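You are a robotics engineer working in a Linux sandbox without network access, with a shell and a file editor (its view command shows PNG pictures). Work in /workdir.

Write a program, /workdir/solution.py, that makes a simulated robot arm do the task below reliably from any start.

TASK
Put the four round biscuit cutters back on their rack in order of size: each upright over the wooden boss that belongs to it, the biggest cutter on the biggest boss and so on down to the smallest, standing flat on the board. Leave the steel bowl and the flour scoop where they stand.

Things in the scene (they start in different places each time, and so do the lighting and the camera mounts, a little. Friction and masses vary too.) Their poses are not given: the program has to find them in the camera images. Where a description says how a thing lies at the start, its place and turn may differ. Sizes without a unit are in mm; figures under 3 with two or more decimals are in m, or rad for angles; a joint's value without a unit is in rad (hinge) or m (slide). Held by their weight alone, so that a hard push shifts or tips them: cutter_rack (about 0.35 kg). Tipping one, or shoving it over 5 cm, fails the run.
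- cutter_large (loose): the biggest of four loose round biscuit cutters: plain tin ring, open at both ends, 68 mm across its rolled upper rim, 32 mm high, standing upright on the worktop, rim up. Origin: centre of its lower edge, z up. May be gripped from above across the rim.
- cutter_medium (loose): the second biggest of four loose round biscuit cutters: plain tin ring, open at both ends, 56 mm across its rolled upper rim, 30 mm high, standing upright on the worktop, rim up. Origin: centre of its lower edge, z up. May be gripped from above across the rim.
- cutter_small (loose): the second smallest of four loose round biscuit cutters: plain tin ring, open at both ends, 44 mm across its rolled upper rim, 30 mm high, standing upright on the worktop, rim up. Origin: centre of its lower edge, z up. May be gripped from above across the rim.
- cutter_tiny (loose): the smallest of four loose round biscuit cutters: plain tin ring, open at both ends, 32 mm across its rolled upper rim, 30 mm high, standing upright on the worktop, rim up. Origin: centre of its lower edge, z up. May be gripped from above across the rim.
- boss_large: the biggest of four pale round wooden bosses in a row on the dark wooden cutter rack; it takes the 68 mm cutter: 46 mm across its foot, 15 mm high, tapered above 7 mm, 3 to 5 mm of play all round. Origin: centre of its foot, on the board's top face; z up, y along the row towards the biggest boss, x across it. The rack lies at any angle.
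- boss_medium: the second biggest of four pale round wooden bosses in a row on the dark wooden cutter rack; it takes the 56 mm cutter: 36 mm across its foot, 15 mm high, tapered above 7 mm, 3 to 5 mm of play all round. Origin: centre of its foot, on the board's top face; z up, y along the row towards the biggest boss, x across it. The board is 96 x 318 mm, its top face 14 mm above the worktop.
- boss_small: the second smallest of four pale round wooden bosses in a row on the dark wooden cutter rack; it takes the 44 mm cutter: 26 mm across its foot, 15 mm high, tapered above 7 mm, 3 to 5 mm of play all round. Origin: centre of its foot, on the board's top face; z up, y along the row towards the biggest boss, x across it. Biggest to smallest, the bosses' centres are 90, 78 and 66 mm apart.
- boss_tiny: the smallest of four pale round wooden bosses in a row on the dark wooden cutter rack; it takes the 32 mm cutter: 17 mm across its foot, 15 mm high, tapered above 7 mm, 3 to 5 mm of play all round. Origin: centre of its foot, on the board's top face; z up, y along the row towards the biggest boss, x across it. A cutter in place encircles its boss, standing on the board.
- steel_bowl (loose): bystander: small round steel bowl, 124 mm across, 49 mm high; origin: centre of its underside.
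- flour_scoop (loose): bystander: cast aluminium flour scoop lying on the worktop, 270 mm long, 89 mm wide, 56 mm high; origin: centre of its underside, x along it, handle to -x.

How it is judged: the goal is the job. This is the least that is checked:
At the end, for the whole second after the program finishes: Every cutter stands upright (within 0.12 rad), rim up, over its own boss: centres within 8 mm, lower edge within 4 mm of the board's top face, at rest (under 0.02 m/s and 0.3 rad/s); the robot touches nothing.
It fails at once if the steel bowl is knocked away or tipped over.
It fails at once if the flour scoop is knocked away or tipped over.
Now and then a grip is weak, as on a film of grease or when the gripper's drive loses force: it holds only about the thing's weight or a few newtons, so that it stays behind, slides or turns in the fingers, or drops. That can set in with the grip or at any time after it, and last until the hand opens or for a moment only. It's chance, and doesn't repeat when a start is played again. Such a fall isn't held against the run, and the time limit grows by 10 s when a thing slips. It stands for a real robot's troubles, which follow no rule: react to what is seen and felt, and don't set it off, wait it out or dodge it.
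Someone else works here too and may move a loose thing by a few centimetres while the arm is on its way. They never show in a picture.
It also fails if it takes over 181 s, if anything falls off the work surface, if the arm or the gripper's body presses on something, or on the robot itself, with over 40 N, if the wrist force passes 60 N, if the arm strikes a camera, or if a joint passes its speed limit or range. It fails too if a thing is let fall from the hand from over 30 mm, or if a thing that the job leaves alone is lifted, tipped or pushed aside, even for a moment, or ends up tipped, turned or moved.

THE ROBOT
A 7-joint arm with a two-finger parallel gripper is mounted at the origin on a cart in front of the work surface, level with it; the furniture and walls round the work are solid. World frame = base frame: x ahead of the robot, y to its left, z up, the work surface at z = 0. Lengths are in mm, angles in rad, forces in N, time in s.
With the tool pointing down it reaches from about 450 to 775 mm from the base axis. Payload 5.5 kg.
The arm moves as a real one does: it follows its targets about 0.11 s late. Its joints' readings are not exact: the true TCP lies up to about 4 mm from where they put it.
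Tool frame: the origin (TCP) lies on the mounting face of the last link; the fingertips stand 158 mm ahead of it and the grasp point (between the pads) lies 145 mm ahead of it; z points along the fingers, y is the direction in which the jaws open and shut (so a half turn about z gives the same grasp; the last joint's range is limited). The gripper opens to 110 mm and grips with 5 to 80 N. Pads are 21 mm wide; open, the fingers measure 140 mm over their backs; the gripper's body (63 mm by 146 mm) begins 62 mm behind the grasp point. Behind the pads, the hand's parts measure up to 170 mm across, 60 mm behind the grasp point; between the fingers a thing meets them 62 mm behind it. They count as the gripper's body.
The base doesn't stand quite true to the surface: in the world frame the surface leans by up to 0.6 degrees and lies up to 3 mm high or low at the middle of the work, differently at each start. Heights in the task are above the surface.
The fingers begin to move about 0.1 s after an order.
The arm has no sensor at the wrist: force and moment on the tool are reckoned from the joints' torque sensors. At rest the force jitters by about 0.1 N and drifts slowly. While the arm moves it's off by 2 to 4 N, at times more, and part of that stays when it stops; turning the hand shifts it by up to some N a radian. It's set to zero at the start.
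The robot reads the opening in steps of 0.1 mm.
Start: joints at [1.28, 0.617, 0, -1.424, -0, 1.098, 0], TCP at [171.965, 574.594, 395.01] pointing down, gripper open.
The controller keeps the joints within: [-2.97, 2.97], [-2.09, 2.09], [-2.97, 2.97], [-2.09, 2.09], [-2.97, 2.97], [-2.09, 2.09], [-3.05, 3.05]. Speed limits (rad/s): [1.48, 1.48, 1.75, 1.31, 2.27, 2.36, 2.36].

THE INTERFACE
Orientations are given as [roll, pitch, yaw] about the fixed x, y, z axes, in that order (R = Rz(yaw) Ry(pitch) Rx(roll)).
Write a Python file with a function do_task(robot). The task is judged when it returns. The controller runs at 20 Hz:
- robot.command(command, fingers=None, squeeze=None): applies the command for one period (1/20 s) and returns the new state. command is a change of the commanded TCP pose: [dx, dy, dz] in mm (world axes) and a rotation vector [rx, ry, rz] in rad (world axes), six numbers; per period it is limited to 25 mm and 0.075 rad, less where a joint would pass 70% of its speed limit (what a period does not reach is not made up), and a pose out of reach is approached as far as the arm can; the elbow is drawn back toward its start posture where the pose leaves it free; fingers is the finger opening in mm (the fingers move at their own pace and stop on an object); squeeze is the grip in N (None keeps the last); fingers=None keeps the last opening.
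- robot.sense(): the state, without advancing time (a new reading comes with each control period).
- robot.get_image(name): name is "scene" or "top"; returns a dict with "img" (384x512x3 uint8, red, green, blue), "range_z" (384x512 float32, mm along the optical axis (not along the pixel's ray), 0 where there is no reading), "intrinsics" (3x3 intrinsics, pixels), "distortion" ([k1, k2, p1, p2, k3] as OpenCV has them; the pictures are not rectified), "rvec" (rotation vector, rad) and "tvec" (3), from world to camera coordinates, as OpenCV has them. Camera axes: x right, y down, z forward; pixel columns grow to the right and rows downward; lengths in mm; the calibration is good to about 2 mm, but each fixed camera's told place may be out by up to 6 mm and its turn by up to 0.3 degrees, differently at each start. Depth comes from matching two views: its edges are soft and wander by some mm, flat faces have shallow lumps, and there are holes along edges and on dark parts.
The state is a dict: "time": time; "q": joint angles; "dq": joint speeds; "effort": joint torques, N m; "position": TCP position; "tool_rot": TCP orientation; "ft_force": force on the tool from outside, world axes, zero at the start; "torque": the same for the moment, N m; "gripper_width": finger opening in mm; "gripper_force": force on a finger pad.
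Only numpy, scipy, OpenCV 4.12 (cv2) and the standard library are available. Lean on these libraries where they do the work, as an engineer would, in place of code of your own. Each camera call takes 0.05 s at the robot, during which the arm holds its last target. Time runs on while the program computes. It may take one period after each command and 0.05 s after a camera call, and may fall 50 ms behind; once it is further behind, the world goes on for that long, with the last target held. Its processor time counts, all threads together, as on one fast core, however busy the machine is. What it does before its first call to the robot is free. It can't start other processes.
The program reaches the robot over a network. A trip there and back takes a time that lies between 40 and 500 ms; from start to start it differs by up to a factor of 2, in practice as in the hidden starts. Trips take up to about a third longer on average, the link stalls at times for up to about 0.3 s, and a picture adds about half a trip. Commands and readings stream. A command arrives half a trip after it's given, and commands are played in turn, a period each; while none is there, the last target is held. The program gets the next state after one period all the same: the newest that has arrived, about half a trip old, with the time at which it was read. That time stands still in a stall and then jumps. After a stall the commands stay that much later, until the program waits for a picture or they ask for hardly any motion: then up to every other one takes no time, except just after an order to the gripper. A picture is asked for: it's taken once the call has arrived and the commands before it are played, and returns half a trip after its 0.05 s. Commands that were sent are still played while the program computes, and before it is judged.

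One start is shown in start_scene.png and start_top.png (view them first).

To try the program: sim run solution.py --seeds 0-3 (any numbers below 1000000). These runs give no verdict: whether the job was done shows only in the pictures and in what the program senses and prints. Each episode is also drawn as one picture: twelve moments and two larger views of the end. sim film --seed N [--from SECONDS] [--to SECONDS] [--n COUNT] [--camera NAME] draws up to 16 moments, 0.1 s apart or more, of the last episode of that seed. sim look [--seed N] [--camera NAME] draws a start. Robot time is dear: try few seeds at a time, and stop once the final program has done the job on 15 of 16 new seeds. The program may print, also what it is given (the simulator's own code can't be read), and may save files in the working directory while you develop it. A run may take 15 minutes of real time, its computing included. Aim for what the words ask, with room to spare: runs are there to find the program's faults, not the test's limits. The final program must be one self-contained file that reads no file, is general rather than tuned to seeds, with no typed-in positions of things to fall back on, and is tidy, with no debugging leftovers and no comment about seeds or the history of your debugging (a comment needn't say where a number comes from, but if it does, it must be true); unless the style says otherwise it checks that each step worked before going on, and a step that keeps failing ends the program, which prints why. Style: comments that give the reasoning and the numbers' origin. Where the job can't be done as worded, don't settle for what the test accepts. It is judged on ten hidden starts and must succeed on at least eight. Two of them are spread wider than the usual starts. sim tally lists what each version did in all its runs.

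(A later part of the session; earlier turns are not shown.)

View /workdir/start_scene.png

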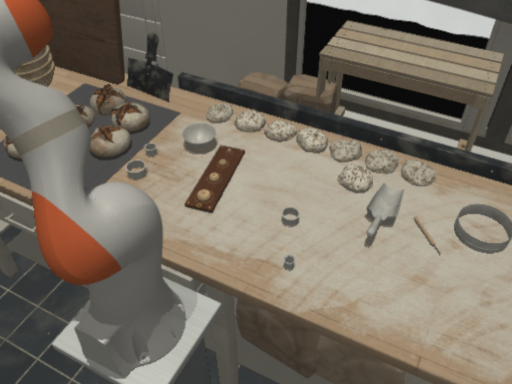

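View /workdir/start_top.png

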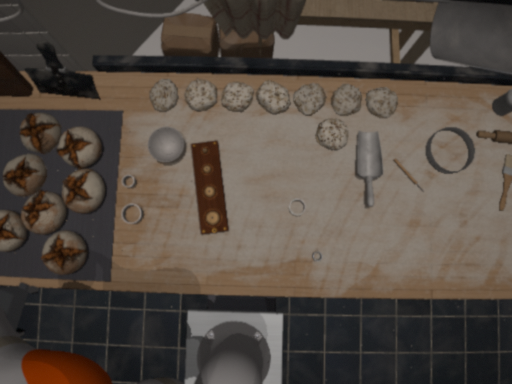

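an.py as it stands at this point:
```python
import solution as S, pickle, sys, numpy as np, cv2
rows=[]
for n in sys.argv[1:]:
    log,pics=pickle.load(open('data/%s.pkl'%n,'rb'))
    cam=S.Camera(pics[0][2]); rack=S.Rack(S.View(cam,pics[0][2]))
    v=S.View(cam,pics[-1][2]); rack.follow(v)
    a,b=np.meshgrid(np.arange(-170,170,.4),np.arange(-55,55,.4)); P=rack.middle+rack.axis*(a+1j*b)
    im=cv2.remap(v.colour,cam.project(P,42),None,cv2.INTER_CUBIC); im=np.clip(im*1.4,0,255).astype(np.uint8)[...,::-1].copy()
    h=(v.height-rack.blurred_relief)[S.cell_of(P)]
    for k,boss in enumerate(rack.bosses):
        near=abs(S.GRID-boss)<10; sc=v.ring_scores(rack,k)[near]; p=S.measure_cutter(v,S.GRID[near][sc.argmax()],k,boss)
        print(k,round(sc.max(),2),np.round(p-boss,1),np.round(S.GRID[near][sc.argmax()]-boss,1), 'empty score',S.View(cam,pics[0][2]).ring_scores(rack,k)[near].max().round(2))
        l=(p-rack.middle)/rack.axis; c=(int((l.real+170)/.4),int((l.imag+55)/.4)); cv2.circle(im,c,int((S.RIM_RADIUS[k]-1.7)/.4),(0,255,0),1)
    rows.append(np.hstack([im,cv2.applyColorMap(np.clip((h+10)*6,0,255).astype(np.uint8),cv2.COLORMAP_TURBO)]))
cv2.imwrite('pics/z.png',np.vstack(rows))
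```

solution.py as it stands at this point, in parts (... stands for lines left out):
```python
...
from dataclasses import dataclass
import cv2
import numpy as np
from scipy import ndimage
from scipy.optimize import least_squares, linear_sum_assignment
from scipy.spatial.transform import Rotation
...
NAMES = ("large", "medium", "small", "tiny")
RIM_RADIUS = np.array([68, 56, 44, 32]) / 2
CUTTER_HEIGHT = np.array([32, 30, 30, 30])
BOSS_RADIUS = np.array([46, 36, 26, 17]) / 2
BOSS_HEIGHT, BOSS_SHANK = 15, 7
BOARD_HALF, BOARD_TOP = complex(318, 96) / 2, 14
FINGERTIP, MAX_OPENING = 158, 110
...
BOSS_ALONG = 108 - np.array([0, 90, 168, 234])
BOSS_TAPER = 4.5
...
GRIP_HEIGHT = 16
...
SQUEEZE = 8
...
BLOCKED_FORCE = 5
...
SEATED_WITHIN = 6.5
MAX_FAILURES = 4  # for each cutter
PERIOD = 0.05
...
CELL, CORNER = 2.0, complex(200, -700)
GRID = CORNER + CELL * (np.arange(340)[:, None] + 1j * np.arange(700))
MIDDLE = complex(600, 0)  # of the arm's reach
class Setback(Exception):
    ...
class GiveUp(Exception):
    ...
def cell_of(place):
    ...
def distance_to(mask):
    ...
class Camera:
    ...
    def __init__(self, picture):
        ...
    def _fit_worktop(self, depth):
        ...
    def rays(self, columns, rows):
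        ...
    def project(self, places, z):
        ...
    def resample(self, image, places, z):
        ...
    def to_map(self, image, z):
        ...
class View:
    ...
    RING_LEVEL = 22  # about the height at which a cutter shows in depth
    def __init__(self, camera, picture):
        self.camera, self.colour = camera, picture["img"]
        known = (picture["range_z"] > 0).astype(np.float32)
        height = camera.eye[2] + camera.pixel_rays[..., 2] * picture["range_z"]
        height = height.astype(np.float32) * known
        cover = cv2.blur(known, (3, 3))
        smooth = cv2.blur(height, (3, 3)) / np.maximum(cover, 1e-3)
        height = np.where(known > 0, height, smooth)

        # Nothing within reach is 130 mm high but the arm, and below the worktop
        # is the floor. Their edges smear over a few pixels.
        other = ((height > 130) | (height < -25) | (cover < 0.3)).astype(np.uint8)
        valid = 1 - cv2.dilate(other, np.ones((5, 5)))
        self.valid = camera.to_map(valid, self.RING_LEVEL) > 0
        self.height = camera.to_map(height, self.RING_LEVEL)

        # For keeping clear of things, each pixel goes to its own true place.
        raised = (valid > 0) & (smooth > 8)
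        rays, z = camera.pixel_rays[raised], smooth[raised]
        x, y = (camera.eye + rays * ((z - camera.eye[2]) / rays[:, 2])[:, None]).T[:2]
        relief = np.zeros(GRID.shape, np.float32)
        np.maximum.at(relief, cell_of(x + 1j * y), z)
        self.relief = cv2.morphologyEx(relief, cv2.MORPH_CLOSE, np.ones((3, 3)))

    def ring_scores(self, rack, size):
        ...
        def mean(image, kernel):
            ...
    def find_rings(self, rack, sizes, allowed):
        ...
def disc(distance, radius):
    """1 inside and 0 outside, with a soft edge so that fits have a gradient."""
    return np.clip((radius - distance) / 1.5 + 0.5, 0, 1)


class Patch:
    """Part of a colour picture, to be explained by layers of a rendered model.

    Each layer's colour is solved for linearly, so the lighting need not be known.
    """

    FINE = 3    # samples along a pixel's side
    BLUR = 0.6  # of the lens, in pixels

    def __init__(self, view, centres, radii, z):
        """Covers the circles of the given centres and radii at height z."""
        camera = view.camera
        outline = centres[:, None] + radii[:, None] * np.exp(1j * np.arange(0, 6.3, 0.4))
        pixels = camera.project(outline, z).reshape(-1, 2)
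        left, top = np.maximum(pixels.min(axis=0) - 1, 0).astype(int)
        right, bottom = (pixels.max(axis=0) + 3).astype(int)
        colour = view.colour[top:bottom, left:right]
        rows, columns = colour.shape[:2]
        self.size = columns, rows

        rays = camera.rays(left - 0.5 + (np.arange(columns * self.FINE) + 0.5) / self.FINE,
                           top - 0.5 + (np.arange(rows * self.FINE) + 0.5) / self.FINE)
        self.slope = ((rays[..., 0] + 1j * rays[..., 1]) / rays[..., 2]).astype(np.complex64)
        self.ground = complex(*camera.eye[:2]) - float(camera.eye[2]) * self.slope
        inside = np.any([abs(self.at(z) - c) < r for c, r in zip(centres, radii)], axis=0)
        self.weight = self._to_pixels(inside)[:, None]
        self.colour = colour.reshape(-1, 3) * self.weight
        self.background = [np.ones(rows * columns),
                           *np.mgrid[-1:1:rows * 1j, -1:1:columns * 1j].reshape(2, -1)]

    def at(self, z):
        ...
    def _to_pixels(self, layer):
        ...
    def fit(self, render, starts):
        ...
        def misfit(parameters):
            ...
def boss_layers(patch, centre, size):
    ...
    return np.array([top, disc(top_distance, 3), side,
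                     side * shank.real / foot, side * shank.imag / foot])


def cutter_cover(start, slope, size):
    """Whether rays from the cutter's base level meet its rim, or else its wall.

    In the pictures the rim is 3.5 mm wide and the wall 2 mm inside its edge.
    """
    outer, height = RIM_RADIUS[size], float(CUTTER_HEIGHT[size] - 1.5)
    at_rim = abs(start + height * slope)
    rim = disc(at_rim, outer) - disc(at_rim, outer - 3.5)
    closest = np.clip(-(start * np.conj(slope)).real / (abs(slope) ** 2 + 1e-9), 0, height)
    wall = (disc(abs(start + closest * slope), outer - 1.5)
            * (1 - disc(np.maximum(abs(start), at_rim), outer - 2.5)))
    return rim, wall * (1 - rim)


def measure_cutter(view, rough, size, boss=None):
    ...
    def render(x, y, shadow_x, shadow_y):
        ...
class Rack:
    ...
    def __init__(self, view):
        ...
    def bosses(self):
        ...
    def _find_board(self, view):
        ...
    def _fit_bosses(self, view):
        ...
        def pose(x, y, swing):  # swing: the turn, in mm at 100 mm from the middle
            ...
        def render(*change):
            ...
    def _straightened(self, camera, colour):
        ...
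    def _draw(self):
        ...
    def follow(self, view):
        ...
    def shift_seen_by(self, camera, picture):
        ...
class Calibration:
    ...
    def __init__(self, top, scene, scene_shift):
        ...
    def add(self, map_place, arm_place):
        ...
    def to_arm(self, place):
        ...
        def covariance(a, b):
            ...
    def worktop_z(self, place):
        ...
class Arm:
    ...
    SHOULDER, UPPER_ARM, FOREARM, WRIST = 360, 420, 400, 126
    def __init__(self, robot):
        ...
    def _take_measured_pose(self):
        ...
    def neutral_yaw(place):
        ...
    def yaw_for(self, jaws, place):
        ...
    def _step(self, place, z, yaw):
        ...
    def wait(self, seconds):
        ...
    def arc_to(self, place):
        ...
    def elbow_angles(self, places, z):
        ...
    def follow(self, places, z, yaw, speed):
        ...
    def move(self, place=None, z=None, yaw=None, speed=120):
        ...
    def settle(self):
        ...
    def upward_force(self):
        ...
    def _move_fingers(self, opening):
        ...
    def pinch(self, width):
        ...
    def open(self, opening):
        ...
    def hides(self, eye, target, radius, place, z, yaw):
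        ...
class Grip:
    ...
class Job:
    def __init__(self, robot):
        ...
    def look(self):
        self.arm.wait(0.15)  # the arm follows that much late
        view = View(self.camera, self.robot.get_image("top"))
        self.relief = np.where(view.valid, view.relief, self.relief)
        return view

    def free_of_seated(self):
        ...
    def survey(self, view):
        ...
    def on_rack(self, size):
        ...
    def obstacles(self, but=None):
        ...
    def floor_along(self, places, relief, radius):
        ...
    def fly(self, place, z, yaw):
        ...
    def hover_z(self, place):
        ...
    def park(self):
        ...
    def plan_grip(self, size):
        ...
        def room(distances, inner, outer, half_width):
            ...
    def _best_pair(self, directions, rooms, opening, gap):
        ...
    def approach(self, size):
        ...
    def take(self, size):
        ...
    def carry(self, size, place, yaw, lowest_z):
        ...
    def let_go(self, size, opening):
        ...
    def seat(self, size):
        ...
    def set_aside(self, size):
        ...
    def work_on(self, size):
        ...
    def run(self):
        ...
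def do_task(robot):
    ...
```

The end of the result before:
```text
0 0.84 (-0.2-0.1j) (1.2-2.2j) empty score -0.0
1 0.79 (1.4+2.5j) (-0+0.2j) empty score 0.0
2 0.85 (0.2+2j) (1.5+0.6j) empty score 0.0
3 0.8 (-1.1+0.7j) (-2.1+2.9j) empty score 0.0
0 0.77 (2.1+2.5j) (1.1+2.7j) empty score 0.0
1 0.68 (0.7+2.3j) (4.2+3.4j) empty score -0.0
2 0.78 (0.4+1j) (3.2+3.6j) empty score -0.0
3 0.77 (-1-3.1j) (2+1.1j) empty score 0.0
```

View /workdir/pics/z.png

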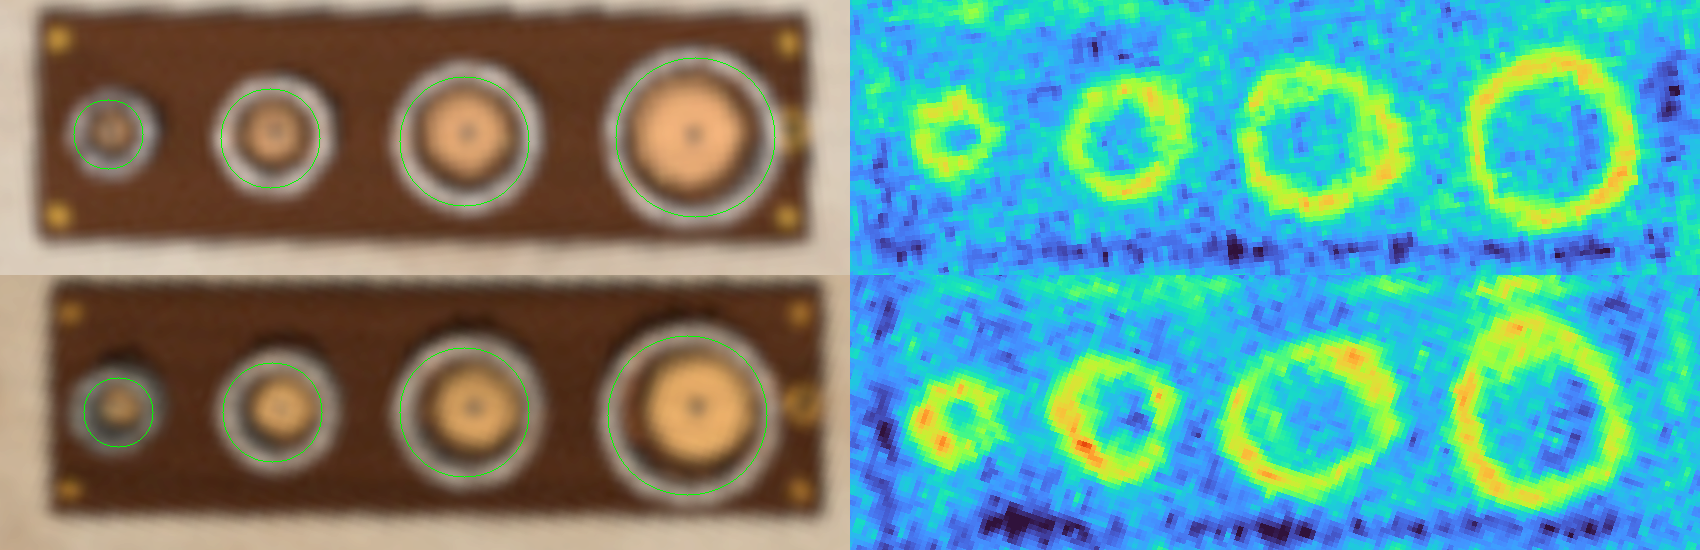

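```bash
cd /workdir; cat > an2.py <<'E'
import solution as S, pickle, sys, numpy as np, cv2
from solution import disc
np.set_printoptions(precision=2,suppress=True,linewidth=200)
for n in sys.argv[1:]:
    log,pics=pickle.load(open('data/%s.pkl'%n,'rb'))
    for a,b in zip(log,log[1:]):
        if a[2]['gripper_force']>4 and b[2]['gripper_force']<=4: print(a[0],'%.1f'%a[2]['time'],a[2]['q'],a[2]['position'],a[2]['tool_rot'][2].round(2))
    cam=S.Camera(pics[0][2]); v0=S.View(cam,pics[0][2]); rack=S.Rack(v0)
    v=S.View(cam,pics[-1][2]); rack.follow(v)
    loose=v0.find_rings(rack,[0,1,2,3],1)
    for k,boss in list(enumerate(rack.bosses))+[(k,None) for k in range(4)]:
        base=0 if boss is None else 14; vv=v0 if boss is None else v
        p=S.measure_cutter(vv,loose[k] if boss is None else boss,k,boss)
        patch=S.Patch(vv,np.array([p]),np.array([S.RIM_RADIUS[k]+11]),base+15); ben=[] if boss is None else S.boss_layers(patch,boss,k)
        def render(x,y,sx,sy,ro,ri,w):
            def cov(start,slope):
                outer,height=S.RIM_RADIUS[k],float(S.CUTTER_HEIGHT[k]-1.5)
                at=abs(start+height*slope); rim=disc(at,outer+ro)-disc(at,outer+ri)
                cl=np.clip(-(start*np.conj(slope)).real/(abs(slope)**2+1e-9),0,height)
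                wall=disc(abs(start+cl*slope),outer+w+.5)*(1-disc(np.maximum(abs(start),at),outer+w-.5))
                return rim,wall*(1-rim)
            st=patch.at(base)-complex(p+complex(x,y)); rim,wall=cov(st,patch.slope); sh=sum(cov(st,complex(sx,sy)/30))
            return [rim,wall]+[l*(1-rim-wall) for l in (sh,*ben)]
        print(k,boss is not None,patch.fit(render,[(0,0,a,b,0,-3.5,-2) for a,b in((6,0),(-3,7),(-3,-7))]))
E
python3 an2.py r_561_5556 r_619_5244
```

```text
pinch 6.9 [ 0.52  0.97 -0.02 -1.43  0.02  0.75 -0.56] [541.13 298.5  179.29] -2.09
let_go 11.3 [ 0.46  0.97  0.07 -1.43 -0.09  0.75 -1.36] [541.11 298.52 179.28] -1.22
let_go 28.4 [-0.36  0.92  0.03 -1.5  -0.03  0.72 -1.98] [ 565.6  -199.61  188.21] -1.47
pinch 41.5 [-0.56  0.98 -0.13 -1.42  0.16  0.75 -0.05] [ 496.83 -371.54  174.8 ] 2.44
let_go 50.4 [-0.2   0.87  0.01 -1.61 -0.01  0.66  1.29] [ 557.03 -109.89  188.8 ] 1.67
pinch 63.7 [-0.46  1.06 -0.09 -1.23  0.11  0.85  0.12] [ 582.54 -326.16  174.87] 2.44
let_go 73.0 [-0.07  0.85  0.01 -1.67 -0.02  0.63  1.43] [548.82 -33.55 189.34] 1.67
pinch 82.6 [ 0.51  0.76  0.08 -1.94 -0.13  0.45 -0.19] [386.64 251.38 179.43] -2.27
let_go 93.2 [ 0.11  0.84 -0.07 -1.69  0.09  0.62  1.46] [542.3   31.34 189.45] 1.67
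0 True [-0.3   0.61 -4.97  1.68  1.34 -4.85 -0.95]
1 True [-0.97 -0.33 -2.15  2.55  1.63 -4.95 -1.8 ]
2 True [-0.44 -1.15 -2.33  0.09  1.69 -5.28 -1.56]
3 True [-0.17  0.14 -2.55 -3.37  0.83 -3.6  -1.81]
0 False [ 0.11  0.64 -0.34  6.54  1.93 -5.69 -2.88]
1 False [-0.19 -0.33  0.89  4.28  0.38 -3.7  -2.79]
2 False [ 0.   -0.87 -2.35  4.61  1.99 -5.01 -2.66]
3 False [-0.06  0.6   0.49  5.94  1.7  -4.18 -2.33]
pinch 6.7 [ 0.56  0.75 -0.1  -1.99  0.17  0.41 -0.36] [391.47 205.78 174.07] -2.44
let_go 11.7 [ 0.72  0.77 -0.29 -1.99  0.48  0.45  0.94] [391.49 205.77 174.08] 2.27
let_go 26.8 [-0.09  0.97  0.03 -1.4  -0.04  0.77 -1.29] [624.98 -44.73 184.22] -1.9
pinch 36.2 [ 0.49  0.97 -0.04 -1.44  0.05  0.73 -0.27] [547.53 275.13 173.13] -2.44
let_go 45.0 [ 0.1   1.02 -0.07 -1.29  0.08  0.83  1.91] [652.25  38.57 183.77] 1.24
pinch 58.2 [-0.4   1.06 -0.08 -1.24  0.1   0.84  0.02] [ 597.81 -288.3   171.24] 2.62
let_go 67.7 [ 0.17  1.08 -0.01 -1.15  0.01  0.91  2.05] [677.06 111.17 183.81] 1.24
pinch 80.4 [-0.5   0.91 -0.11 -1.59  0.15  0.65  0.01] [ 478.3  -313.24  172.01] 2.44
let_go 91.1 [ 0.25  1.16 -0.01 -0.99  0.01  0.99  2.14] [698.22 173.14 184.18] 1.24
0 True [-0.89 -0.85  2.45 -8.44  2.21 -6.03 -0.41]
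1 True [-0.33 -1.31  0.05  8.06  2.38 -6.2  -1.64]
2 True [-1.06 -1.7   3.54 -7.49  2.38 -5.94 -2.71]
3 True [ 0.05  1.24  4.16 -6.06  1.9  -5.31 -2.59]
0 False [-0.22  0.12  6.23 -5.63  0.52 -3.96 -2.58]
1 False [ 0.11  0.21  6.23 -4.45  0.4  -4.09 -2.49]
2 False [ 0.12 -0.26  5.44 -6.29  0.26 -4.22 -3.04]
3 False [-0.02 -0.3   4.67 -4.85  0.37 -3.62 -3.01]
```

```bash
cd /workdir; cat > an3.py <<'E'
import solution as S, pickle, sys, numpy as np, cv2
from solution import disc
from scipy.optimize import least_squares
np.set_printoptions(precision=2,suppress=True,linewidth=200)
for n,light in (('r_561_5556',1.5+6.5j),('r_619_5244',5.8-5.7j)):
    log,pics=pickle.load(open('data/%s.pkl'%n,'rb'))
    cam=S.Camera(pics[0][2]); v0=S.View(cam,pics[0][2]); rack=S.Rack(v0)
    v=S.View(cam,pics[-1][2]); rack.follow(v)
    loose=v0.find_rings(rack,[0,1,2,3],1)
    for k,boss in list(enumerate(rack.bosses))+[(k,None) for k in range(4)]:
      base=0 if boss is None else 14; vv=v0 if boss is None else v
      p=S.measure_cutter(vv,loose[k] if boss is None else boss,k,boss)
      for gamma in (1,2.2):
        patch=S.Patch(vv,np.array([p]),np.array([S.RIM_RADIUS[k]+11]),base+15); ben=[] if boss is None else S.boss_layers(patch,boss,k)
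        raw=patch.colour/np.maximum(patch.weight,1e-9); Y=128*(raw/128)**gamma
        def f(P):
            x,y,ro,ri,w,b=P-100; patch.BLUR=b/4
            def cov(start,slope):
                outer,height=S.RIM_RADIUS[k],float(S.CUTTER_HEIGHT[k]-1.5)
                at=abs(start+height*slope); rim=disc(at,outer+ro+1.75)-disc(at,outer+ro-1.75)
                cl=np.clip(-(start*np.conj(slope)).real/(abs(slope)**2+1e-9),0,height)
                wall=disc(abs(start+cl*slope),outer+w+.5)*(1-disc(np.maximum(abs(start),at),outer+w-.5))
                return rim,wall*(1-rim)
            st=patch.at(base)-complex(p+complex(x,y)); rim,wall=cov(st,patch.slope); sh=sum(cov(st,light/30))
            L=[rim,wall]+[l*(1-rim-wall) for l in (sh,*ben)]
            A=np.column_stack(patch.background+[patch._to_pixels(l) for l in L]); Aw=A*patch.weight
            c=np.linalg.solve(Aw.T@Aw+.01*np.eye(A.shape[1]),Aw.T@(Y*patch.weight))
            return np.r_[((raw-128*(np.maximum(A@c,.1)/128)**(1/gamma))*patch.weight).ravel(),ri]
        r=least_squares(f,np.array([0,0,-1.7,0,-2,2.4])+100,diff_step=2e-3); x=r.x-100
        print(k,boss is not None,gamma,x[[0,1,2,4]],'blur %.2f'%(x[5]/4),'rms %.1f'%np.sqrt(2*r.cost/3/(patch.weight**2).sum()), '' if boss is None else np.round(p+complex(*x[:2])-boss,1))
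E
python3 an3.py
```

```text
0 True 1 [-0.52  1.33 -1.87 -2.66] blur 0.93 rms 5.8 (-0.7+1.1j)
0 True 2.2 [-0.23  1.1  -1.88 -2.9 ] blur 0.76 rms 5.7 (-0.4+0.9j)
1 True 1 [-1.53 -0.86 -1.6  -3.28] blur 0.91 rms 4.3 (-0.2+1.7j)
1 True 2.2 [-1.47 -1.17 -1.73 -3.62] blur 0.74 rms 4.4 (-0.1+1.4j)
2 True 1 [-1.09 -1.58 -1.86 -0.57] blur 0.98 rms 4.7 (-1+0.5j)
2 True 2.2 [-0.85 -1.65 -1.9  -3.78] blur 0.77 rms 4.7 (-0.7+0.5j)
3 True 1 [-1.44  0.97 -1.89 -5.86] blur 0.97 rms 5.1 (-1.6-0.6j)
3 True 2.2 [-0.91  0.63 -1.81 -3.93] blur 0.76 rms 5.6 (-1.1-1j)
0 False 1 [ 0.05  0.14 -1.78 -3.1 ] blur 0.86 rms 6.2 
0 False 2.2 [ 0.2   0.41 -1.74 -3.32] blur 0.80 rms 6.2 
1 False 1 [ 0.13 -0.32 -1.72 -2.68] blur 0.75 rms 2.8 
1 False 2.2 [ 0.04 -0.21 -1.7  -2.6 ] blur 0.77 rms 2.9 
2 False 1 [-0.09  0.07 -1.86 -2.24] blur 0.70 rms 4.0 
2 False 2.2 [-0.07  0.09 -1.83 -2.17] blur 0.74 rms 3.9 
3 False 1 [ 0.08  0.51 -1.06 -1.14] blur 0.82 rms 4.8 
3 False 2.2 [ 0.11  0.4  -1.02 -2.08] blur 0.76 rms 4.9 
0 True 1 [-1.06 -0.9  -1.84  0.93] blur 0.95 rms 6.2 (1+1.6j)
0 True 2.2 [-0.4  -0.86 -1.87 -1.45] blur 0.79 rms 6.3 (1.7+1.6j)
1 True 1 [-0.61 -1.41 -1.79  0.35] blur 1.06 rms 4.1 (-0.3+0.5j)
1 True 2.2 [-0.19 -0.91 -1.98 -2.46] blur 0.85 rms 4.8 (0.1+1j)
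2 True 1 [-1.13 -1.67 -1.67 -1.43] blur 1.02 rms 3.3 (-0.8-0.9j)
2 True 2.2 [-0.93 -1.65 -1.82 -2.54] blur 0.79 rms 3.1 (-0.6-0.8j)
3 True 1 [-0.07  1.3  -1.55 -1.99] blur 0.97 rms 3.0 (-1.1-1.6j)
3 True 2.2 [-0.21  1.52 -1.8  -2.44] blur 0.65 rms 4.0 (-1.2-1.4j)
0 False 1 [-0.14  0.32 -1.79 -2.49] blur 0.77 rms 3.3 
0 False 2.2 [-0.12  0.3  -1.8  -2.38] blur 0.81 rms 3.3 
1 False 1 [-0.03  0.06 -1.8  -2.28] blur 0.80 rms 4.7 
1 False 2.2 [ 0.19  0.03 -1.85 -1.98] blur 0.85 rms 4.9 
2 False 1 [ 0.02  0.14 -1.88 -2.67] blur 0.80 rms 4.5 
2 False 2.2 [ 0.02  0.09 -1.82 -2.46] blur 0.77 rms 4.6 
3 False 1 [ 0.24 -0.27 -1.6  -2.48] blur 0.67 rms 4.1 
3 False 2.2 [ 0.21 -0.21 -1.55 -2.47] blur 0.68 rms 4.0
```

```bash
cd /workdir; python3 - <<'E'
s=open('solution.py').read()
s=s.replace("BLUR = 0.6  # of the lens, in pixels","BLUR = 0.78  # of the lens, in pixels, as measured").replace("FINE = 3    #","FINE = 3     #")
s=s.replace('''        colour = view.colour[top:bottom, left:right]
''','''        # The lens mixes light, not pixel values: undo the gamma.
        colour = 128 * (view.colour[top:bottom, left:right] / 128) ** 2.2
''')
s=s.replace("the wall 2 mm inside its edge","the wall 2.5 mm inside its edge").replace("closest * slope), outer - 1.5)","closest * slope), outer - 2)").replace("at_rim), outer - 2.5)))","at_rim), outer - 3)))")
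s=s.replace("raised = (valid > 0) & (smooth > 8)","raised = (valid > 0) & (smooth > 11)  # the worktop's lumps stay below that")
open('solution.py','w').write(s)
E
python3 an.py r_561_5556 r_619_5244; cat > an4.py <<'E'
import solution as S, pickle, glob, numpy as np, cv2
class F:
    def __init__(s,D): s.D=D
    def sense(s): return s.D['s']
    def get_image(s,n): return s.D[n][0]
R=[]
for f in sorted(glob.glob('data/g*')):
    j=S.Job(F(pickle.load(open(f,'rb')))); o=j.obstacles()
    im=cv2.applyColorMap(np.clip(o*2.5,0,255).astype(np.uint8),cv2.COLORMAP_TURBO); im[~j.worktop]=128; R.append(im[::-1,::-1]); print(np.round(j.rack.bosses,1))
cv2.imwrite('pics/z.png',np.vstack([np.hstack(R[:2]),np.hstack(R[2:])]))
E
python3 an4.py
```

View /workdir/pics/z.png

```text
0 0.84 (-0.3+0.8j) (1.4-2.5j) empty score -0.0
1 0.78 (-0.3+0.9j) (0.2-0j) empty score 0.0
2 0.85 (-0.3+0j) (-0.1+0.3j) empty score 0.0
3 0.81 (0.6+1.6j) (-1.6+2.7j) empty score 0.0
0 0.77 (1.2+1.9j) (0.9+3j) empty score 0.0
1 0.67 (-0.1+1.1j) (4.1+3.7j) empty score -0.0
2 0.77 (-0.8-0.6j) (3.1+3.8j) empty score -0.0
3 0.77 (-1.2-1.7j) (2+1.3j) empty score 0.0
[568.6-197.5j 559.8-108.j  552.1 -30.4j 545.6 +35.3j]
[619.1 -37.j  647.9 +48.3j 672.9+122.2j 694. +184.7j]
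[417. +115.9j 461.3 +37.6j 499.7 -30.3j 532.2 -87.8j]
[652.9 -25.5j 603.9 +49.9j 561.4+115.3j 525.5+170.7j]
```

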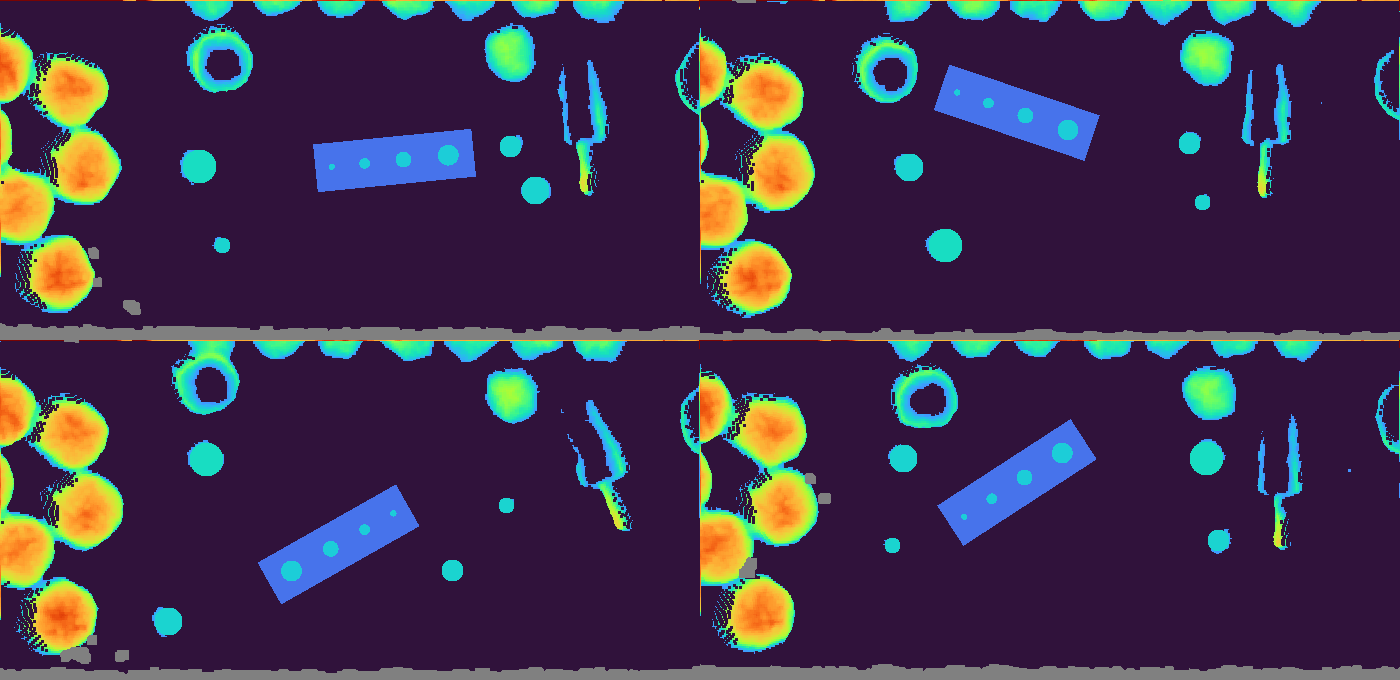

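```bash
cd /workdir; cat > an5.py <<'E'
import solution as S, pickle, sys, numpy as np, cv2
R=[]
log,pics=pickle.load(open('data/%s.pkl'%sys.argv[1],'rb'))
cam=S.Camera(pics[0][2])
for n,t,p in pics[2:]:
    v=S.View(cam,p); im=cv2.applyColorMap(np.clip(v.relief*2,0,255).astype(np.uint8),cv2.COLORMAP_TURBO); im[~v.valid]=im[~v.valid]//3+100
    im=im[::-1,::-1][:,50:650].copy(); cv2.putText(im,'%.1f'%t,(5,20),0,.7,(255,255,255)); R.append(im)
while len(R)%3: R.append(R[0]*0)
cv2.imwrite('pics/z.png',np.vstack([np.hstack(R[i:i+3]) for i in range(0,len(R),3)]))
E
python3 an5.py r_561_5556
```

View /workdir/pics/z.png

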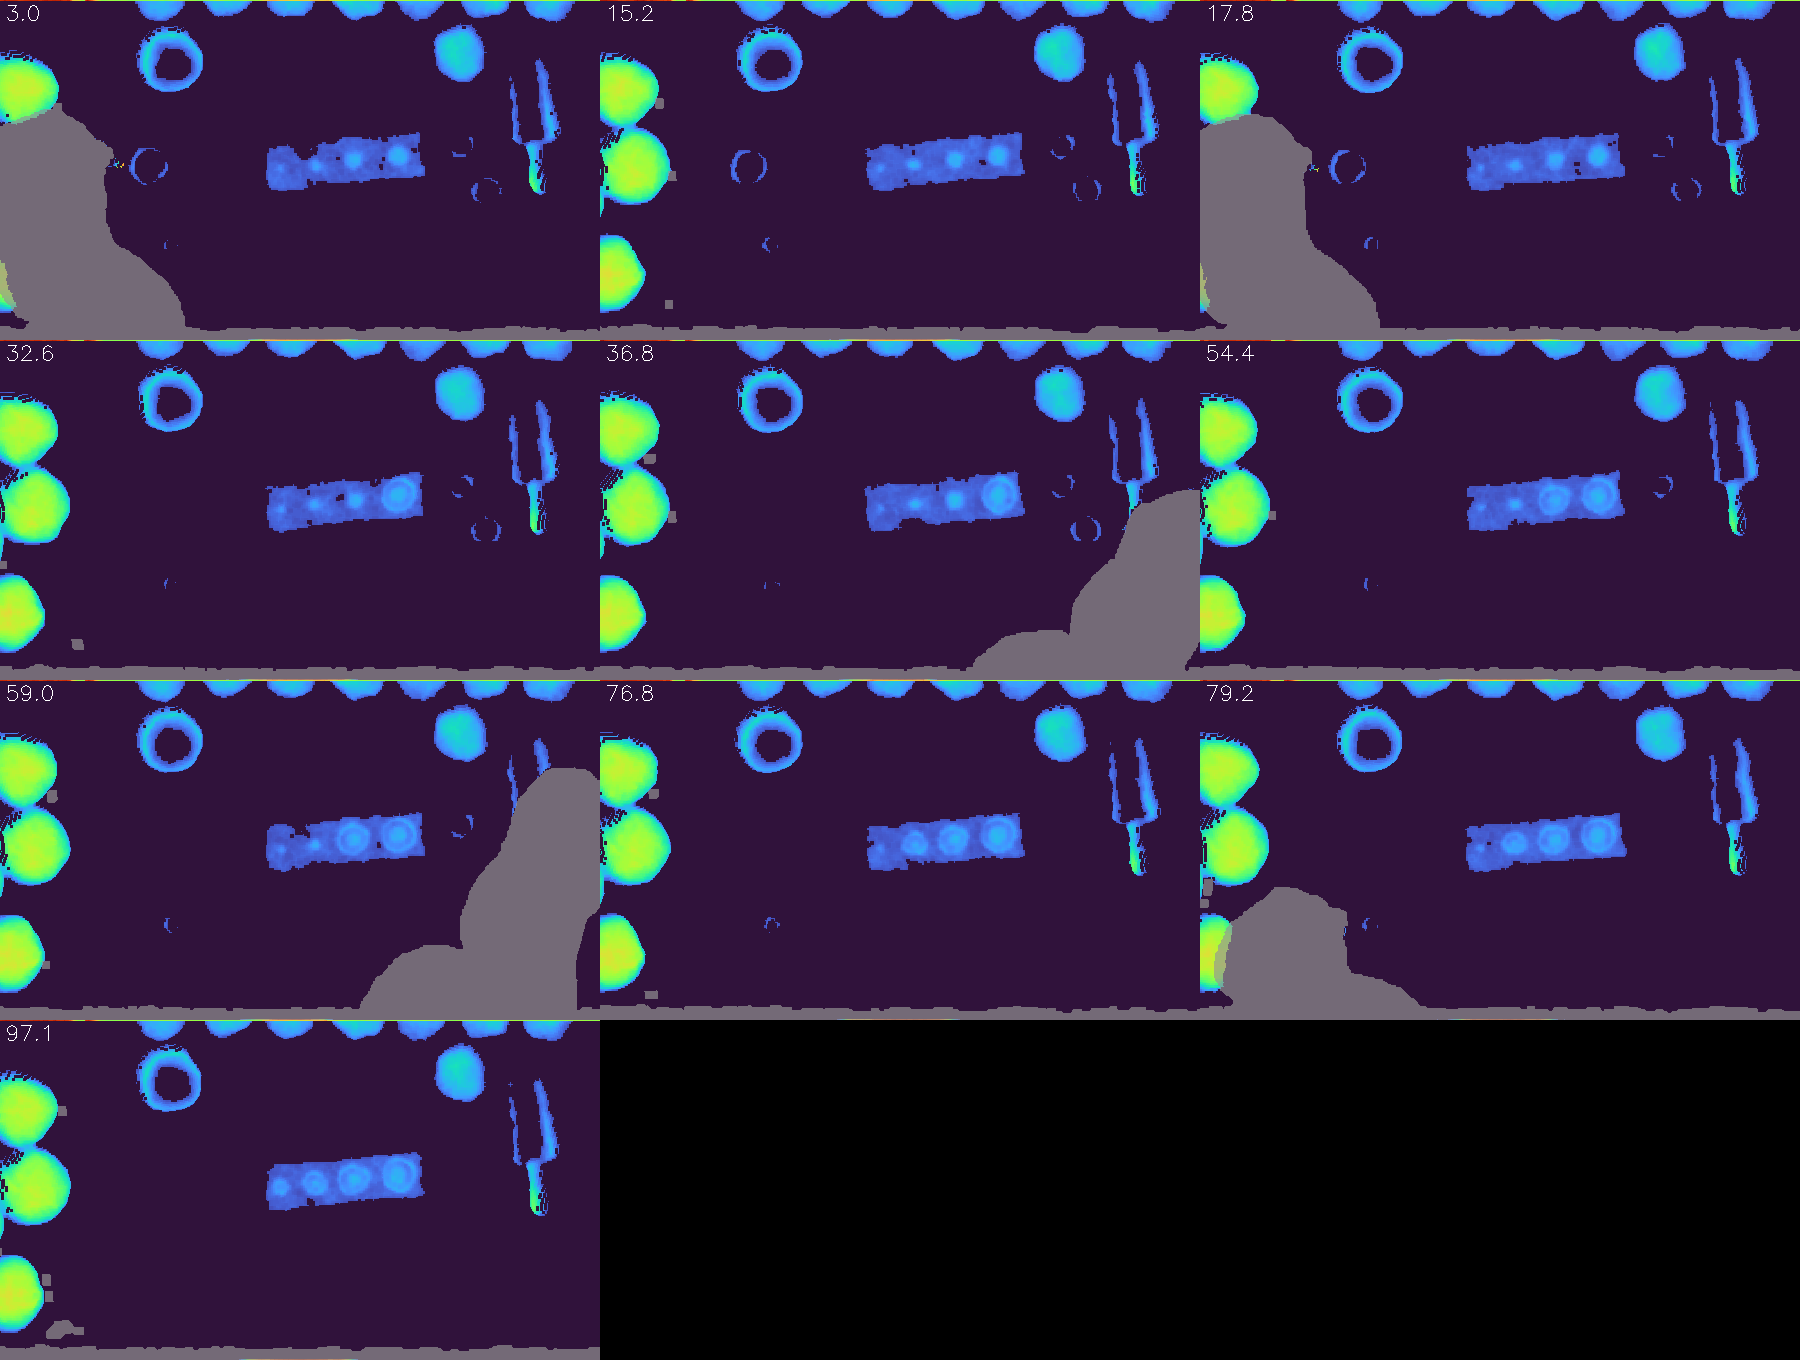

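```bash
cd /workdir; python3 - <<'E'
s=open('solution.py').read()
s=s.replace('''        self.relief = np.where(view.valid, view.relief, self.relief)
''','''        # The fingers are low enough to pass for things on the worktop.
        fresh = view.valid & (abs(GRID - self.arm.place) > 110)
        self.relief = np.where(fresh, view.relief, self.relief)
''')
s=s.replace('''        np.maximum.at(relief, cell_of(x + 1j * y), z)
''','''        on_map = abs(GRID[cell_of(x + 1j * y)] - (x + 1j * y)) < CELL
        np.maximum.at(relief, cell_of((x + 1j * y)[on_map]), z[on_map])
''')
open('solution.py','w').write(s)
E
cat solution.py dbg_tail.py > dbg.py; time sim run dbg.py --seeds 2-7 | cut -c1-230
```

```text
seed 2: ran (108.13 s, 4.77 s of it while the program computed)
  peaks (forces smoothed over 0.04 s; joint_speed as a share of its limit): {'wrist_N': 17.81, 'joint_speed': 0.55}; upsets: ['cutter_large was moved 19 mm at 5.0 s']
  printed:
       2.0 survey rack (594.1,65.0) -0.995 seated {} loose {0: '(642.0,-314.0)', 1: '(642.0,292.0)', 2: '(478.0,-338.0)', 3: '(468.0,314.0)'} off [] guess (-5.2,2.6)[0.0037 0.0079 1.678 ]
    the large cutter has been moved
       8.6 approach 0 (658.0,-322.0) [ 50. 130.] open 108 inplace False
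      11.0 pinch 66.8
      16.3 pinch 66.8
      17.4 let_go fzmax 2.8
      22.7 survey rack (594.1,65.1) -0.995 seated {} loose {0: '(660.0,-316.0)', 1: '(644.0,294.0)', 2: '(478.0,-336.0)', 3: '(466.0,316.0)'} off ['(-0.3,-7.5)']
      28.9 approach 0 (660.0,-316.0) [40.] open 94 inplace False
      31.0 pinch 67.0
      34.8 upward_force 0.1
      36.4 upward_force 0.7
      37.9 let_go fzmax 18.8
      42.1 survey rack (594.1,65.0) -0.995 seated {0: '(-2.0,-0.2)'} loose {1: '(644.0,292.0)', 2: '(476.0,-338.0)', 3: '(466.0,314.0)'} off ['(1.7,-6.8)']
      45.7 approach 1 (644.0,292.0) [120.  30.] open 82 inplace False
      47.8 pinch 54.7
      52.8 pinch 54.9
      56.3 upward_force 0.2
      57.9 upward_force 1.2
      59.3 let_go fzmax 17.9
      63.6 survey rack (594.1,64.9) -0.995 seated {0: '(-1.6,0.0)', 1: '(0.4,0.4)'} loose {2: '(478.0,-336.0)', 3: '(466.0,314.0)'} off ['(1.3,-7.0)']
      69.8 approach 2 (478.0,-338.0) [ 50. 140.] open 70 inplace True
      72.1 pinch 42.8
      75.6 pinch 42.9
      80.5 upward_force 0.4
      82.0 upward_force 0.3
      83.5 let_go fzmax 17.6
      87.6 survey rack (594.1,64.9) -0.995 seated {0: '(-2.0,-0.1)', 1: '(0.4,0.4)', 2: '(0.2,-0.1)'} loose {3: '(468.0,314.0)'} off ['(1.4,-6.7)']
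      90.7 approach 3 (468.0,314.0) [130.  40.] open 58 inplace True
      92.7 pinch 30.4
      96.3 pinch 29.5
      99.4 upward_force 1.5
     101.0 upward_force 0.7
     102.5 let_go fzmax 18.0
     106.6 survey rack (594.1,64.9) -0.995 seated {0: '(-1.7,0.0)', 1: '(0.3,0.4)', 2: '(0.2,-0.0)', 3: '(-1.3,0.1)'} loose {} off ['(2.8,-6.7)']
    all four cutters are seated, off their bosses' centres by 1.7, 0.5, 0.2, 1.3 mm
    saved r_508_5414
seed 3: ran (97.31 s, 4.8 s of it while the program computed)
  peaks (forces smoothed over 0.04 s; joint_speed as a share of its limit): {'wrist_N': 15.98, 'joint_speed': 0.61}; upsets: ['cutter_large was moved 25 mm at 3.1 s']
  printed:
       1.8 survey rack (470.2,21.9) 2.086 seated {} loose {0: '(640.0,286.0)', 1: '(316.0,362.0)', 2: '(418.0,-206.0)', 3: '(548.0,-314.0)'} off [] guess (-1.0,1.7)[ 8.700e-03  4.000e-04 -5.093e-01]
    the large cutter has been moved
       5.3 approach 0 (628.0,306.0) [120.  30.] open 108 inplace False
       7.5 pinch 66.9
      12.8 pinch 67.0
      13.8 let_go fzmax -0.6
      17.9 survey rack (470.2,21.9) 2.085 seated {} loose {0: '(624.0,306.0)', 1: '(314.0,360.0)', 2: '(414.0,-206.0)', 3: '(548.0,-310.0)'} off ['(2.7,0.3)']
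      21.4 approach 0 (624.0,306.0) [120.] open 94 inplace True
      23.6 pinch 66.9
      27.1 upward_force -0.2
      28.5 upward_force -0.9
      29.9 let_go fzmax 7.4
      33.2 survey rack (470.2,21.9) 2.086 seated {0: '(-0.2,-0.4)'} loose {1: '(316.0,360.0)', 2: '(418.0,-208.0)', 3: '(548.0,-312.0)'} off ['(2.8,0.7)']
      36.2 approach 1 (316.0,362.0) [150.  60.] open 82 inplace True
      38.2 pinch 54.7
      41.5 pinch 54.8
      45.7 upward_force -1.2
      47.1 upward_force -0.3
      48.4 let_go fzmax 14.4
      52.6 survey rack (470.2,21.9) 2.085 seated {0: '(-0.2,-0.8)', 1: '(1.2,-0.1)'} loose {2: '(416.0,-206.0)', 3: '(548.0,-312.0)'} off ['(1.5,0.8)']
      58.4 approach 2 (418.0,-204.0) [ 50. 140.] open 70 inplace True
      60.4 pinch 42.8
      63.8 pinch 42.9
      66.7 upward_force 0.3
      68.2 upward_force -0.2
      69.5 let_go fzmax 16.0
      73.4 survey rack (470.2,21.9) 2.086 seated {0: '(-0.2,-0.6)', 1: '(1.2,-0.1)', 2: '(1.3,0.6)'} loose {3: '(546.0,-312.0)'} off ['(0.5,0.1)']
      79.5 approach 3 (546.0,-312.0) [ 50. 140.] open 58 inplace True
      81.6 pinch 30.0
      85.1 pinch 30.0
      88.3 upward_force -0.8
      89.9 upward_force 0.3
      91.5 let_go fzmax 14.0
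      95.8 survey rack (470.2,21.9) 2.086 seated {0: '(-0.2,-0.4)', 1: '(1.1,-0.2)', 2: '(-0.6,0.5)', 3: '(-0.9,-0.2)'} loose {} off ['(1.6,0.5)']
    all four cutters are seated, off their bosses' centres by 0.5, 1.1, 0.8, 1.0 mm
    saved r_607_5366
seed 4: ran (105.15 s, 4.76 s of it while the program computed)
  peaks (forces smoothed over 0.04 s; joint_speed as a share of its limit): {'wrist_N': 16.09, 'joint_speed': 0.55}
  printed:
       1.6 survey rack (555.1,-34.0) -1.067 seated {} loose {0: '(562.0,-374.0)', 1: '(474.0,232.0)', 2: '(610.0,218.0)', 3: '(430.0,-206.0)'} off [] guess (-2.2,-0.1)[-8.100e-03  2.000e-04 -9.192e-01]
       7.8 approach 0 (562.0,-374.0) [ 70. 160.] open 98 inplace False
      10.1 pinch 66.7
      15.0 pinch 66.8
      15.9 let_go fzmax 1.6
      21.4 survey rack (555.1,-34.0) -1.067 seated {} loose {0: '(554.0,-372.0)', 1: '(474.0,232.0)', 2: '(610.0,220.0)', 3: '(430.0,-206.0)'} off ['(8.4,-2.8)']
      27.6 approach 0 (554.0,-372.0) [70.] open 94 inplace False
      29.8 pinch 66.8
      33.0 upward_force 0.5
      34.6 upward_force 0.3
      36.1 let_go fzmax 16.9
      40.6 survey rack (555.1,-34.0) -1.067 seated {0: '(-0.7,1.3)'} loose {1: '(474.0,232.0)', 2: '(610.0,218.0)', 3: '(432.0,-206.0)'} off ['(8.8,-4.0)']
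      43.9 approach 1 (474.0,232.0) [130.  40.] open 82 inplace True
      45.9 pinch 55.0
      49.3 pinch 54.9
      53.3 upward_force 0.4
      54.8 upward_force 1.5
      56.2 let_go fzmax 17.5
      60.6 survey rack (555.1,-34.0) -1.067 seated {0: '(0.5,0.9)', 1: '(0.4,0.3)'} loose {2: '(612.0,218.0)', 3: '(432.0,-204.0)'} off ['(8.2,-4.2)']
      64.1 approach 2 (610.0,218.0) [120.  30.] open 70 inplace False
      66.1 pinch 42.7
      71.1 pinch 42.9
      74.6 upward_force 0.8
      76.2 upward_force 0.6
      77.6 let_go fzmax 17.9
      81.8 survey rack (555.1,-34.0) -1.067 seated {0: '(0.5,0.9)', 1: '(0.4,0.6)', 2: '(0.2,0.1)'} loose {3: '(432.0,-206.0)'} off ['(8.1,-4.3)']
      87.5 approach 3 (432.0,-206.0) [ 50. 140.] open 58 inplace True
      89.6 pinch 29.7
      93.0 pinch 29.7
      96.8 upward_force 0.9
      98.2 upward_force 0.6
      99.6 let_go fzmax 17.0
     103.7 survey rack (555.1,-34.0) -1.067 seated {0: '(0.6,0.9)', 1: '(0.4,0.6)', 2: '(0.2,0.2)', 3: '(-1.4,-0.1)'} loose {} off ['(9.3,-4.2)']
    all four cutters are seated, off their bosses' centres by 1.0, 0.7, 0.3, 1.4 mm
    saved r_584_5616
seed 5: ran (102.92 s, 4.72 s of it while the program computed)
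  peaks (forces smoothed over 0.04 s; joint_speed as a share of its limit): {'wrist_N': 15.61, 'joint_speed': 0.51}
  printed:
       1.7 survey rack (560.7,130.0) 0.220 seated {} loose {0: '(450.0,-324.0)', 1: '(478.0,-222.0)', 2: '(392.0,306.0)', 3: '(642.0,310.0)'} off [] guess (-2.0,-0.4)[ 4.0000e-04  6.9000e-03 -1.9458e+00]
       7.9 approach 0 (450.0,-324.0) [ 40. 130.] open 108 inplace False
      10.1 pinch 66.8
      15.3 pinch 67.1
      16.3 let_go fzmax 1.6
      21.4 survey rack (560.7,130.0) 0.220 seated {} loose {0: '(446.0,-324.0)', 1: '(480.0,-222.0)', 2: '(394.0,308.0)', 3: '(642.0,310.0)'} off ['(2.7,-1.2)']
      27.8 approach 0 (446.0,-324.0) [40.] open 94 inplace False
      29.8 pinch 66.8
      34.7 upward_force 0.5
      36.2 upward_force 1.7
      37.7 let_go fzmax 2.7
      41.6 survey rack (560.7,130.1) 0.220 seated {0: '(-0.9,1.1)'} loose {1: '(478.0,-222.0)', 2: '(396.0,306.0)', 3: '(642.0,312.0)'} off ['(3.4,-2.3)']
      47.5 approach 1 (478.0,-224.0) [ 50. 140.] open 82 inplace True
      49.5 pinch 54.7
      52.9 pinch 54.9
      57.1 upward_force 1.6
      58.7 upward_force 0.4
      60.2 let_go fzmax 17.4
      64.4 survey rack (560.8,130.1) 0.220 seated {0: '(-0.8,1.1)', 1: '(1.3,1.0)'} loose {2: '(394.0,306.0)', 3: '(640.0,310.0)'} off ['(1.9,-3.1)']
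      67.3 approach 2 (396.0,308.0) [140.  50.] open 70 inplace True
      69.2 pinch 42.8
      72.7 pinch 42.9
      75.7 upward_force 0.3
      77.2 upward_force -0.4
      78.6 let_go fzmax 17.6
      82.5 survey rack (560.7,130.1) 0.220 seated {0: '(-0.9,1.1)', 1: '(0.5,0.1)', 2: '(-0.8,0.3)'} loose {3: '(644.0,312.0)'} off ['(3.2,-3.0)']
      85.9 approach 3 (642.0,310.0) [120.  30.] open 58 inplace True
      87.9 pinch 30.3
      91.3 pinch 30.3
      95.1 upward_force 0.7
      96.5 upward_force 0.5
      97.9 let_go fzmax 14.0
     101.5 survey rack (560.7,130.1) 0.220 seated {0: '(-1.0,1.1)', 1: '(1.3,0.9)', 2: '(-0.6,0.2)', 3: '(0.6,0.2)'} loose {} off ['(2.1,-3.0)']
    all four cutters are seated, off their bosses' centres by 1.5, 1.6, 0.7, 0.6 mm
    saved r_595_5460
seed 6: ran (103.77 s, 4.97 s of it while the program computed)
  peaks (forces smoothed over 0.04 s; joint_speed as a share of its limit): {'wrist_N': 16.8, 'joint_speed': 0.55}
  printed:
       1.6 survey rack (554.2,-4.2) 0.786 seated {} loose {0: '(538.0,-382.0)', 1: '(438.0,-260.0)', 2: '(634.0,232.0)', 3: '(348.0,254.0)'} off [] guess (-0.0,2.8)[-2.8000e-03  1.1000e-03  3.2637e+00]
       7.9 approach 0 (536.0,-382.0) [ 50. 140.] open 108 inplace True
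      10.0 pinch 67.0
      13.8 pinch 66.8
      14.8 let_go fzmax 0.8
      20.0 survey rack (554.2,-4.2) 0.786 seated {} loose {0: '(538.0,-378.0)', 1: '(438.0,-258.0)', 2: '(634.0,230.0)', 3: '(348.0,258.0)'} off ['(-1.6,-3.5)']
      26.3 approach 0 (536.0,-380.0) [50.] open 94 inplace True
      28.2 pinch 67.0
      32.8 upward_force 1.1
      34.1 upward_force 2.0
      35.5 let_go fzmax 17.4
      39.4 survey rack (554.2,-4.2) 0.787 seated {0: '(-2.8,0.6)'} loose {1: '(438.0,-258.0)', 2: '(632.0,230.0)', 3: '(350.0,256.0)'} off ['(1.4,-3.7)']
      45.4 approach 1 (438.0,-260.0) [ 50. 140.] open 82 inplace True
      47.4 pinch 54.8
      50.9 pinch 54.8
      55.0 upward_force 1.3
      56.5 upward_force 2.2
      58.0 let_go fzmax 16.8
      62.3 survey rack (554.2,-4.2) 0.786 seated {0: '(-2.8,0.6)', 1: '(0.0,-0.8)'} loose {2: '(632.0,230.0)', 3: '(348.0,256.0)'} off ['(0.7,-2.8)']
      65.5 approach 2 (634.0,230.0) [160.  70.] open 70 inplace False
      67.5 pinch 42.6
      72.3 pinch 42.9
      76.2 upward_force 0.4
      77.6 upward_force 0.2
      79.0 let_go fzmax 18.2
      83.0 survey rack (554.2,-4.2) 0.786 seated {0: '(-2.7,0.5)', 1: '(0.1,-0.8)', 2: '(0.0,-0.7)'} loose {3: '(352.0,256.0)'} off ['(0.3,-2.5)']
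      85.7 approach 3 (350.0,258.0) [140.  50.] open 58 inplace True
      87.7 pinch 29.6
      90.9 pinch 29.5
      95.3 upward_force 1.5
      96.7 upward_force -0.8
      98.0 let_go fzmax 18.4
     102.3 survey rack (554.2,-4.2) 0.787 seated {0: '(-2.8,0.6)', 1: '(0.0,0.1)', 2: '(0.2,0.7)', 3: '(-1.2,0.2)'} loose {} off ['(1.2,-3.0)']
    all four cutters are seated, off their bosses' centres by 2.9, 0.1, 0.7, 1.3 mm
    saved r_896_5323
seed 7: ran (97.37 s, 4.88 s of it while the program computed)
  peaks (forces smoothed over 0.04 s; joint_speed as a share of its limit): {'wrist_N': 17.66, 'joint_speed': 0.54}
  printed:
       1.8 survey rack (579.2,120.7) -0.152 seated {} loose {0: '(322.0,282.0)', 1: '(576.0,342.0)', 2: '(486.0,-388.0)', 3: '(574.0,-226.0)'} off [] guess (-2.1,-0.7)[0.0065 0.008  2.118 ]
       4.9 approach 0 (322.0,280.0) [150.  60.] open 108 inplace True
       7.1 pinch 67.0
      10.8 pinch 66.9
      11.7 let_go fzmax 1.7
      15.6 survey rack (579.2,120.7) -0.152 seated {} loose {0: '(320.0,282.0)', 1: '(576.0,342.0)', 2: '(488.0,-388.0)', 3: '(574.0,-226.0)'} off ['(2.6,0.9)']
      18.8 approach 0 (320.0,284.0) [150.] open 94 inplace True
      20.8 pinch 66.9
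      25.0 upward_force 1.5
      26.4 upward_force 0.3
      27.7 let_go fzmax 19.2
      31.6 survey rack (579.2,120.7) -0.152 seated {0: '(-0.6,2.7)'} loose {1: '(576.0,342.0)', 2: '(488.0,-390.0)', 3: '(576.0,-224.0)'} off ['(3.0,-1.8)']
      34.7 approach 1 (576.0,342.0) [130.  40.] open 82 inplace True
      37.0 pinch 54.6
      40.2 pinch 54.5
      43.8 upward_force 0.1
      45.2 upward_force -0.0
      46.6 let_go fzmax 17.3
      50.5 survey rack (579.3,120.7) -0.152 seated {0: '(-0.6,2.6)', 1: '(-0.1,1.1)'} loose {2: '(488.0,-390.0)', 3: '(574.0,-226.0)'} off ['(2.9,-2.2)']
      56.9 approach 2 (488.0,-390.0) [ 40. 130.] open 70 inplace True
      59.1 pinch 42.8
      62.6 pinch 42.7
      67.9 upward_force 0.2
      69.5 upward_force 1.7
      70.9 let_go fzmax 17.7
      74.5 survey rack (579.3,120.7) -0.152 seated {0: '(-0.6,3.3)', 1: '(-0.1,1.1)', 2: '(0.4,1.2)'} loose {3: '(574.0,-226.0)'} off ['(2.5,-2.3)']
      80.1 approach 3 (574.0,-228.0) [ 60. 150.] open 58 inplace True
      82.1 pinch 30.0
      85.4 pinch 30.0
      89.8 upward_force 2.3
      91.2 upward_force 0.3
      92.6 let_go fzmax 18.6
      96.0 survey rack (579.3,120.7) -0.152 seated {0: '(-0.6,2.6)', 1: '(-0.2,1.0)', 2: '(0.3,1.2)', 3: '(-0.8,-0.1)'} loose {} off ['(3.4,-1.1)']
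    all four cutters are seated, off their bosses' centres by 2.7, 1.0, 1.2, 0.8 mm
    saved r_824_5340
seed 2 drawn, picture: /workdir/pics/film_14_2.png
seed 3 drawn, picture: /workdir/pics/film_14_3.png
seed 4 drawn, picture: /workdir/pics/film_14_4.png
seed 5 drawn, picture: /workdir/pics/film_14_5.png
seed 6 drawn, picture: /workdir/pics/film_14_6.png
seed 7 drawn, picture: /workdir/pics/film_14_7.png
6 run

real	8m48.539s
user	0m0.025s
sys	0m0.019s
```

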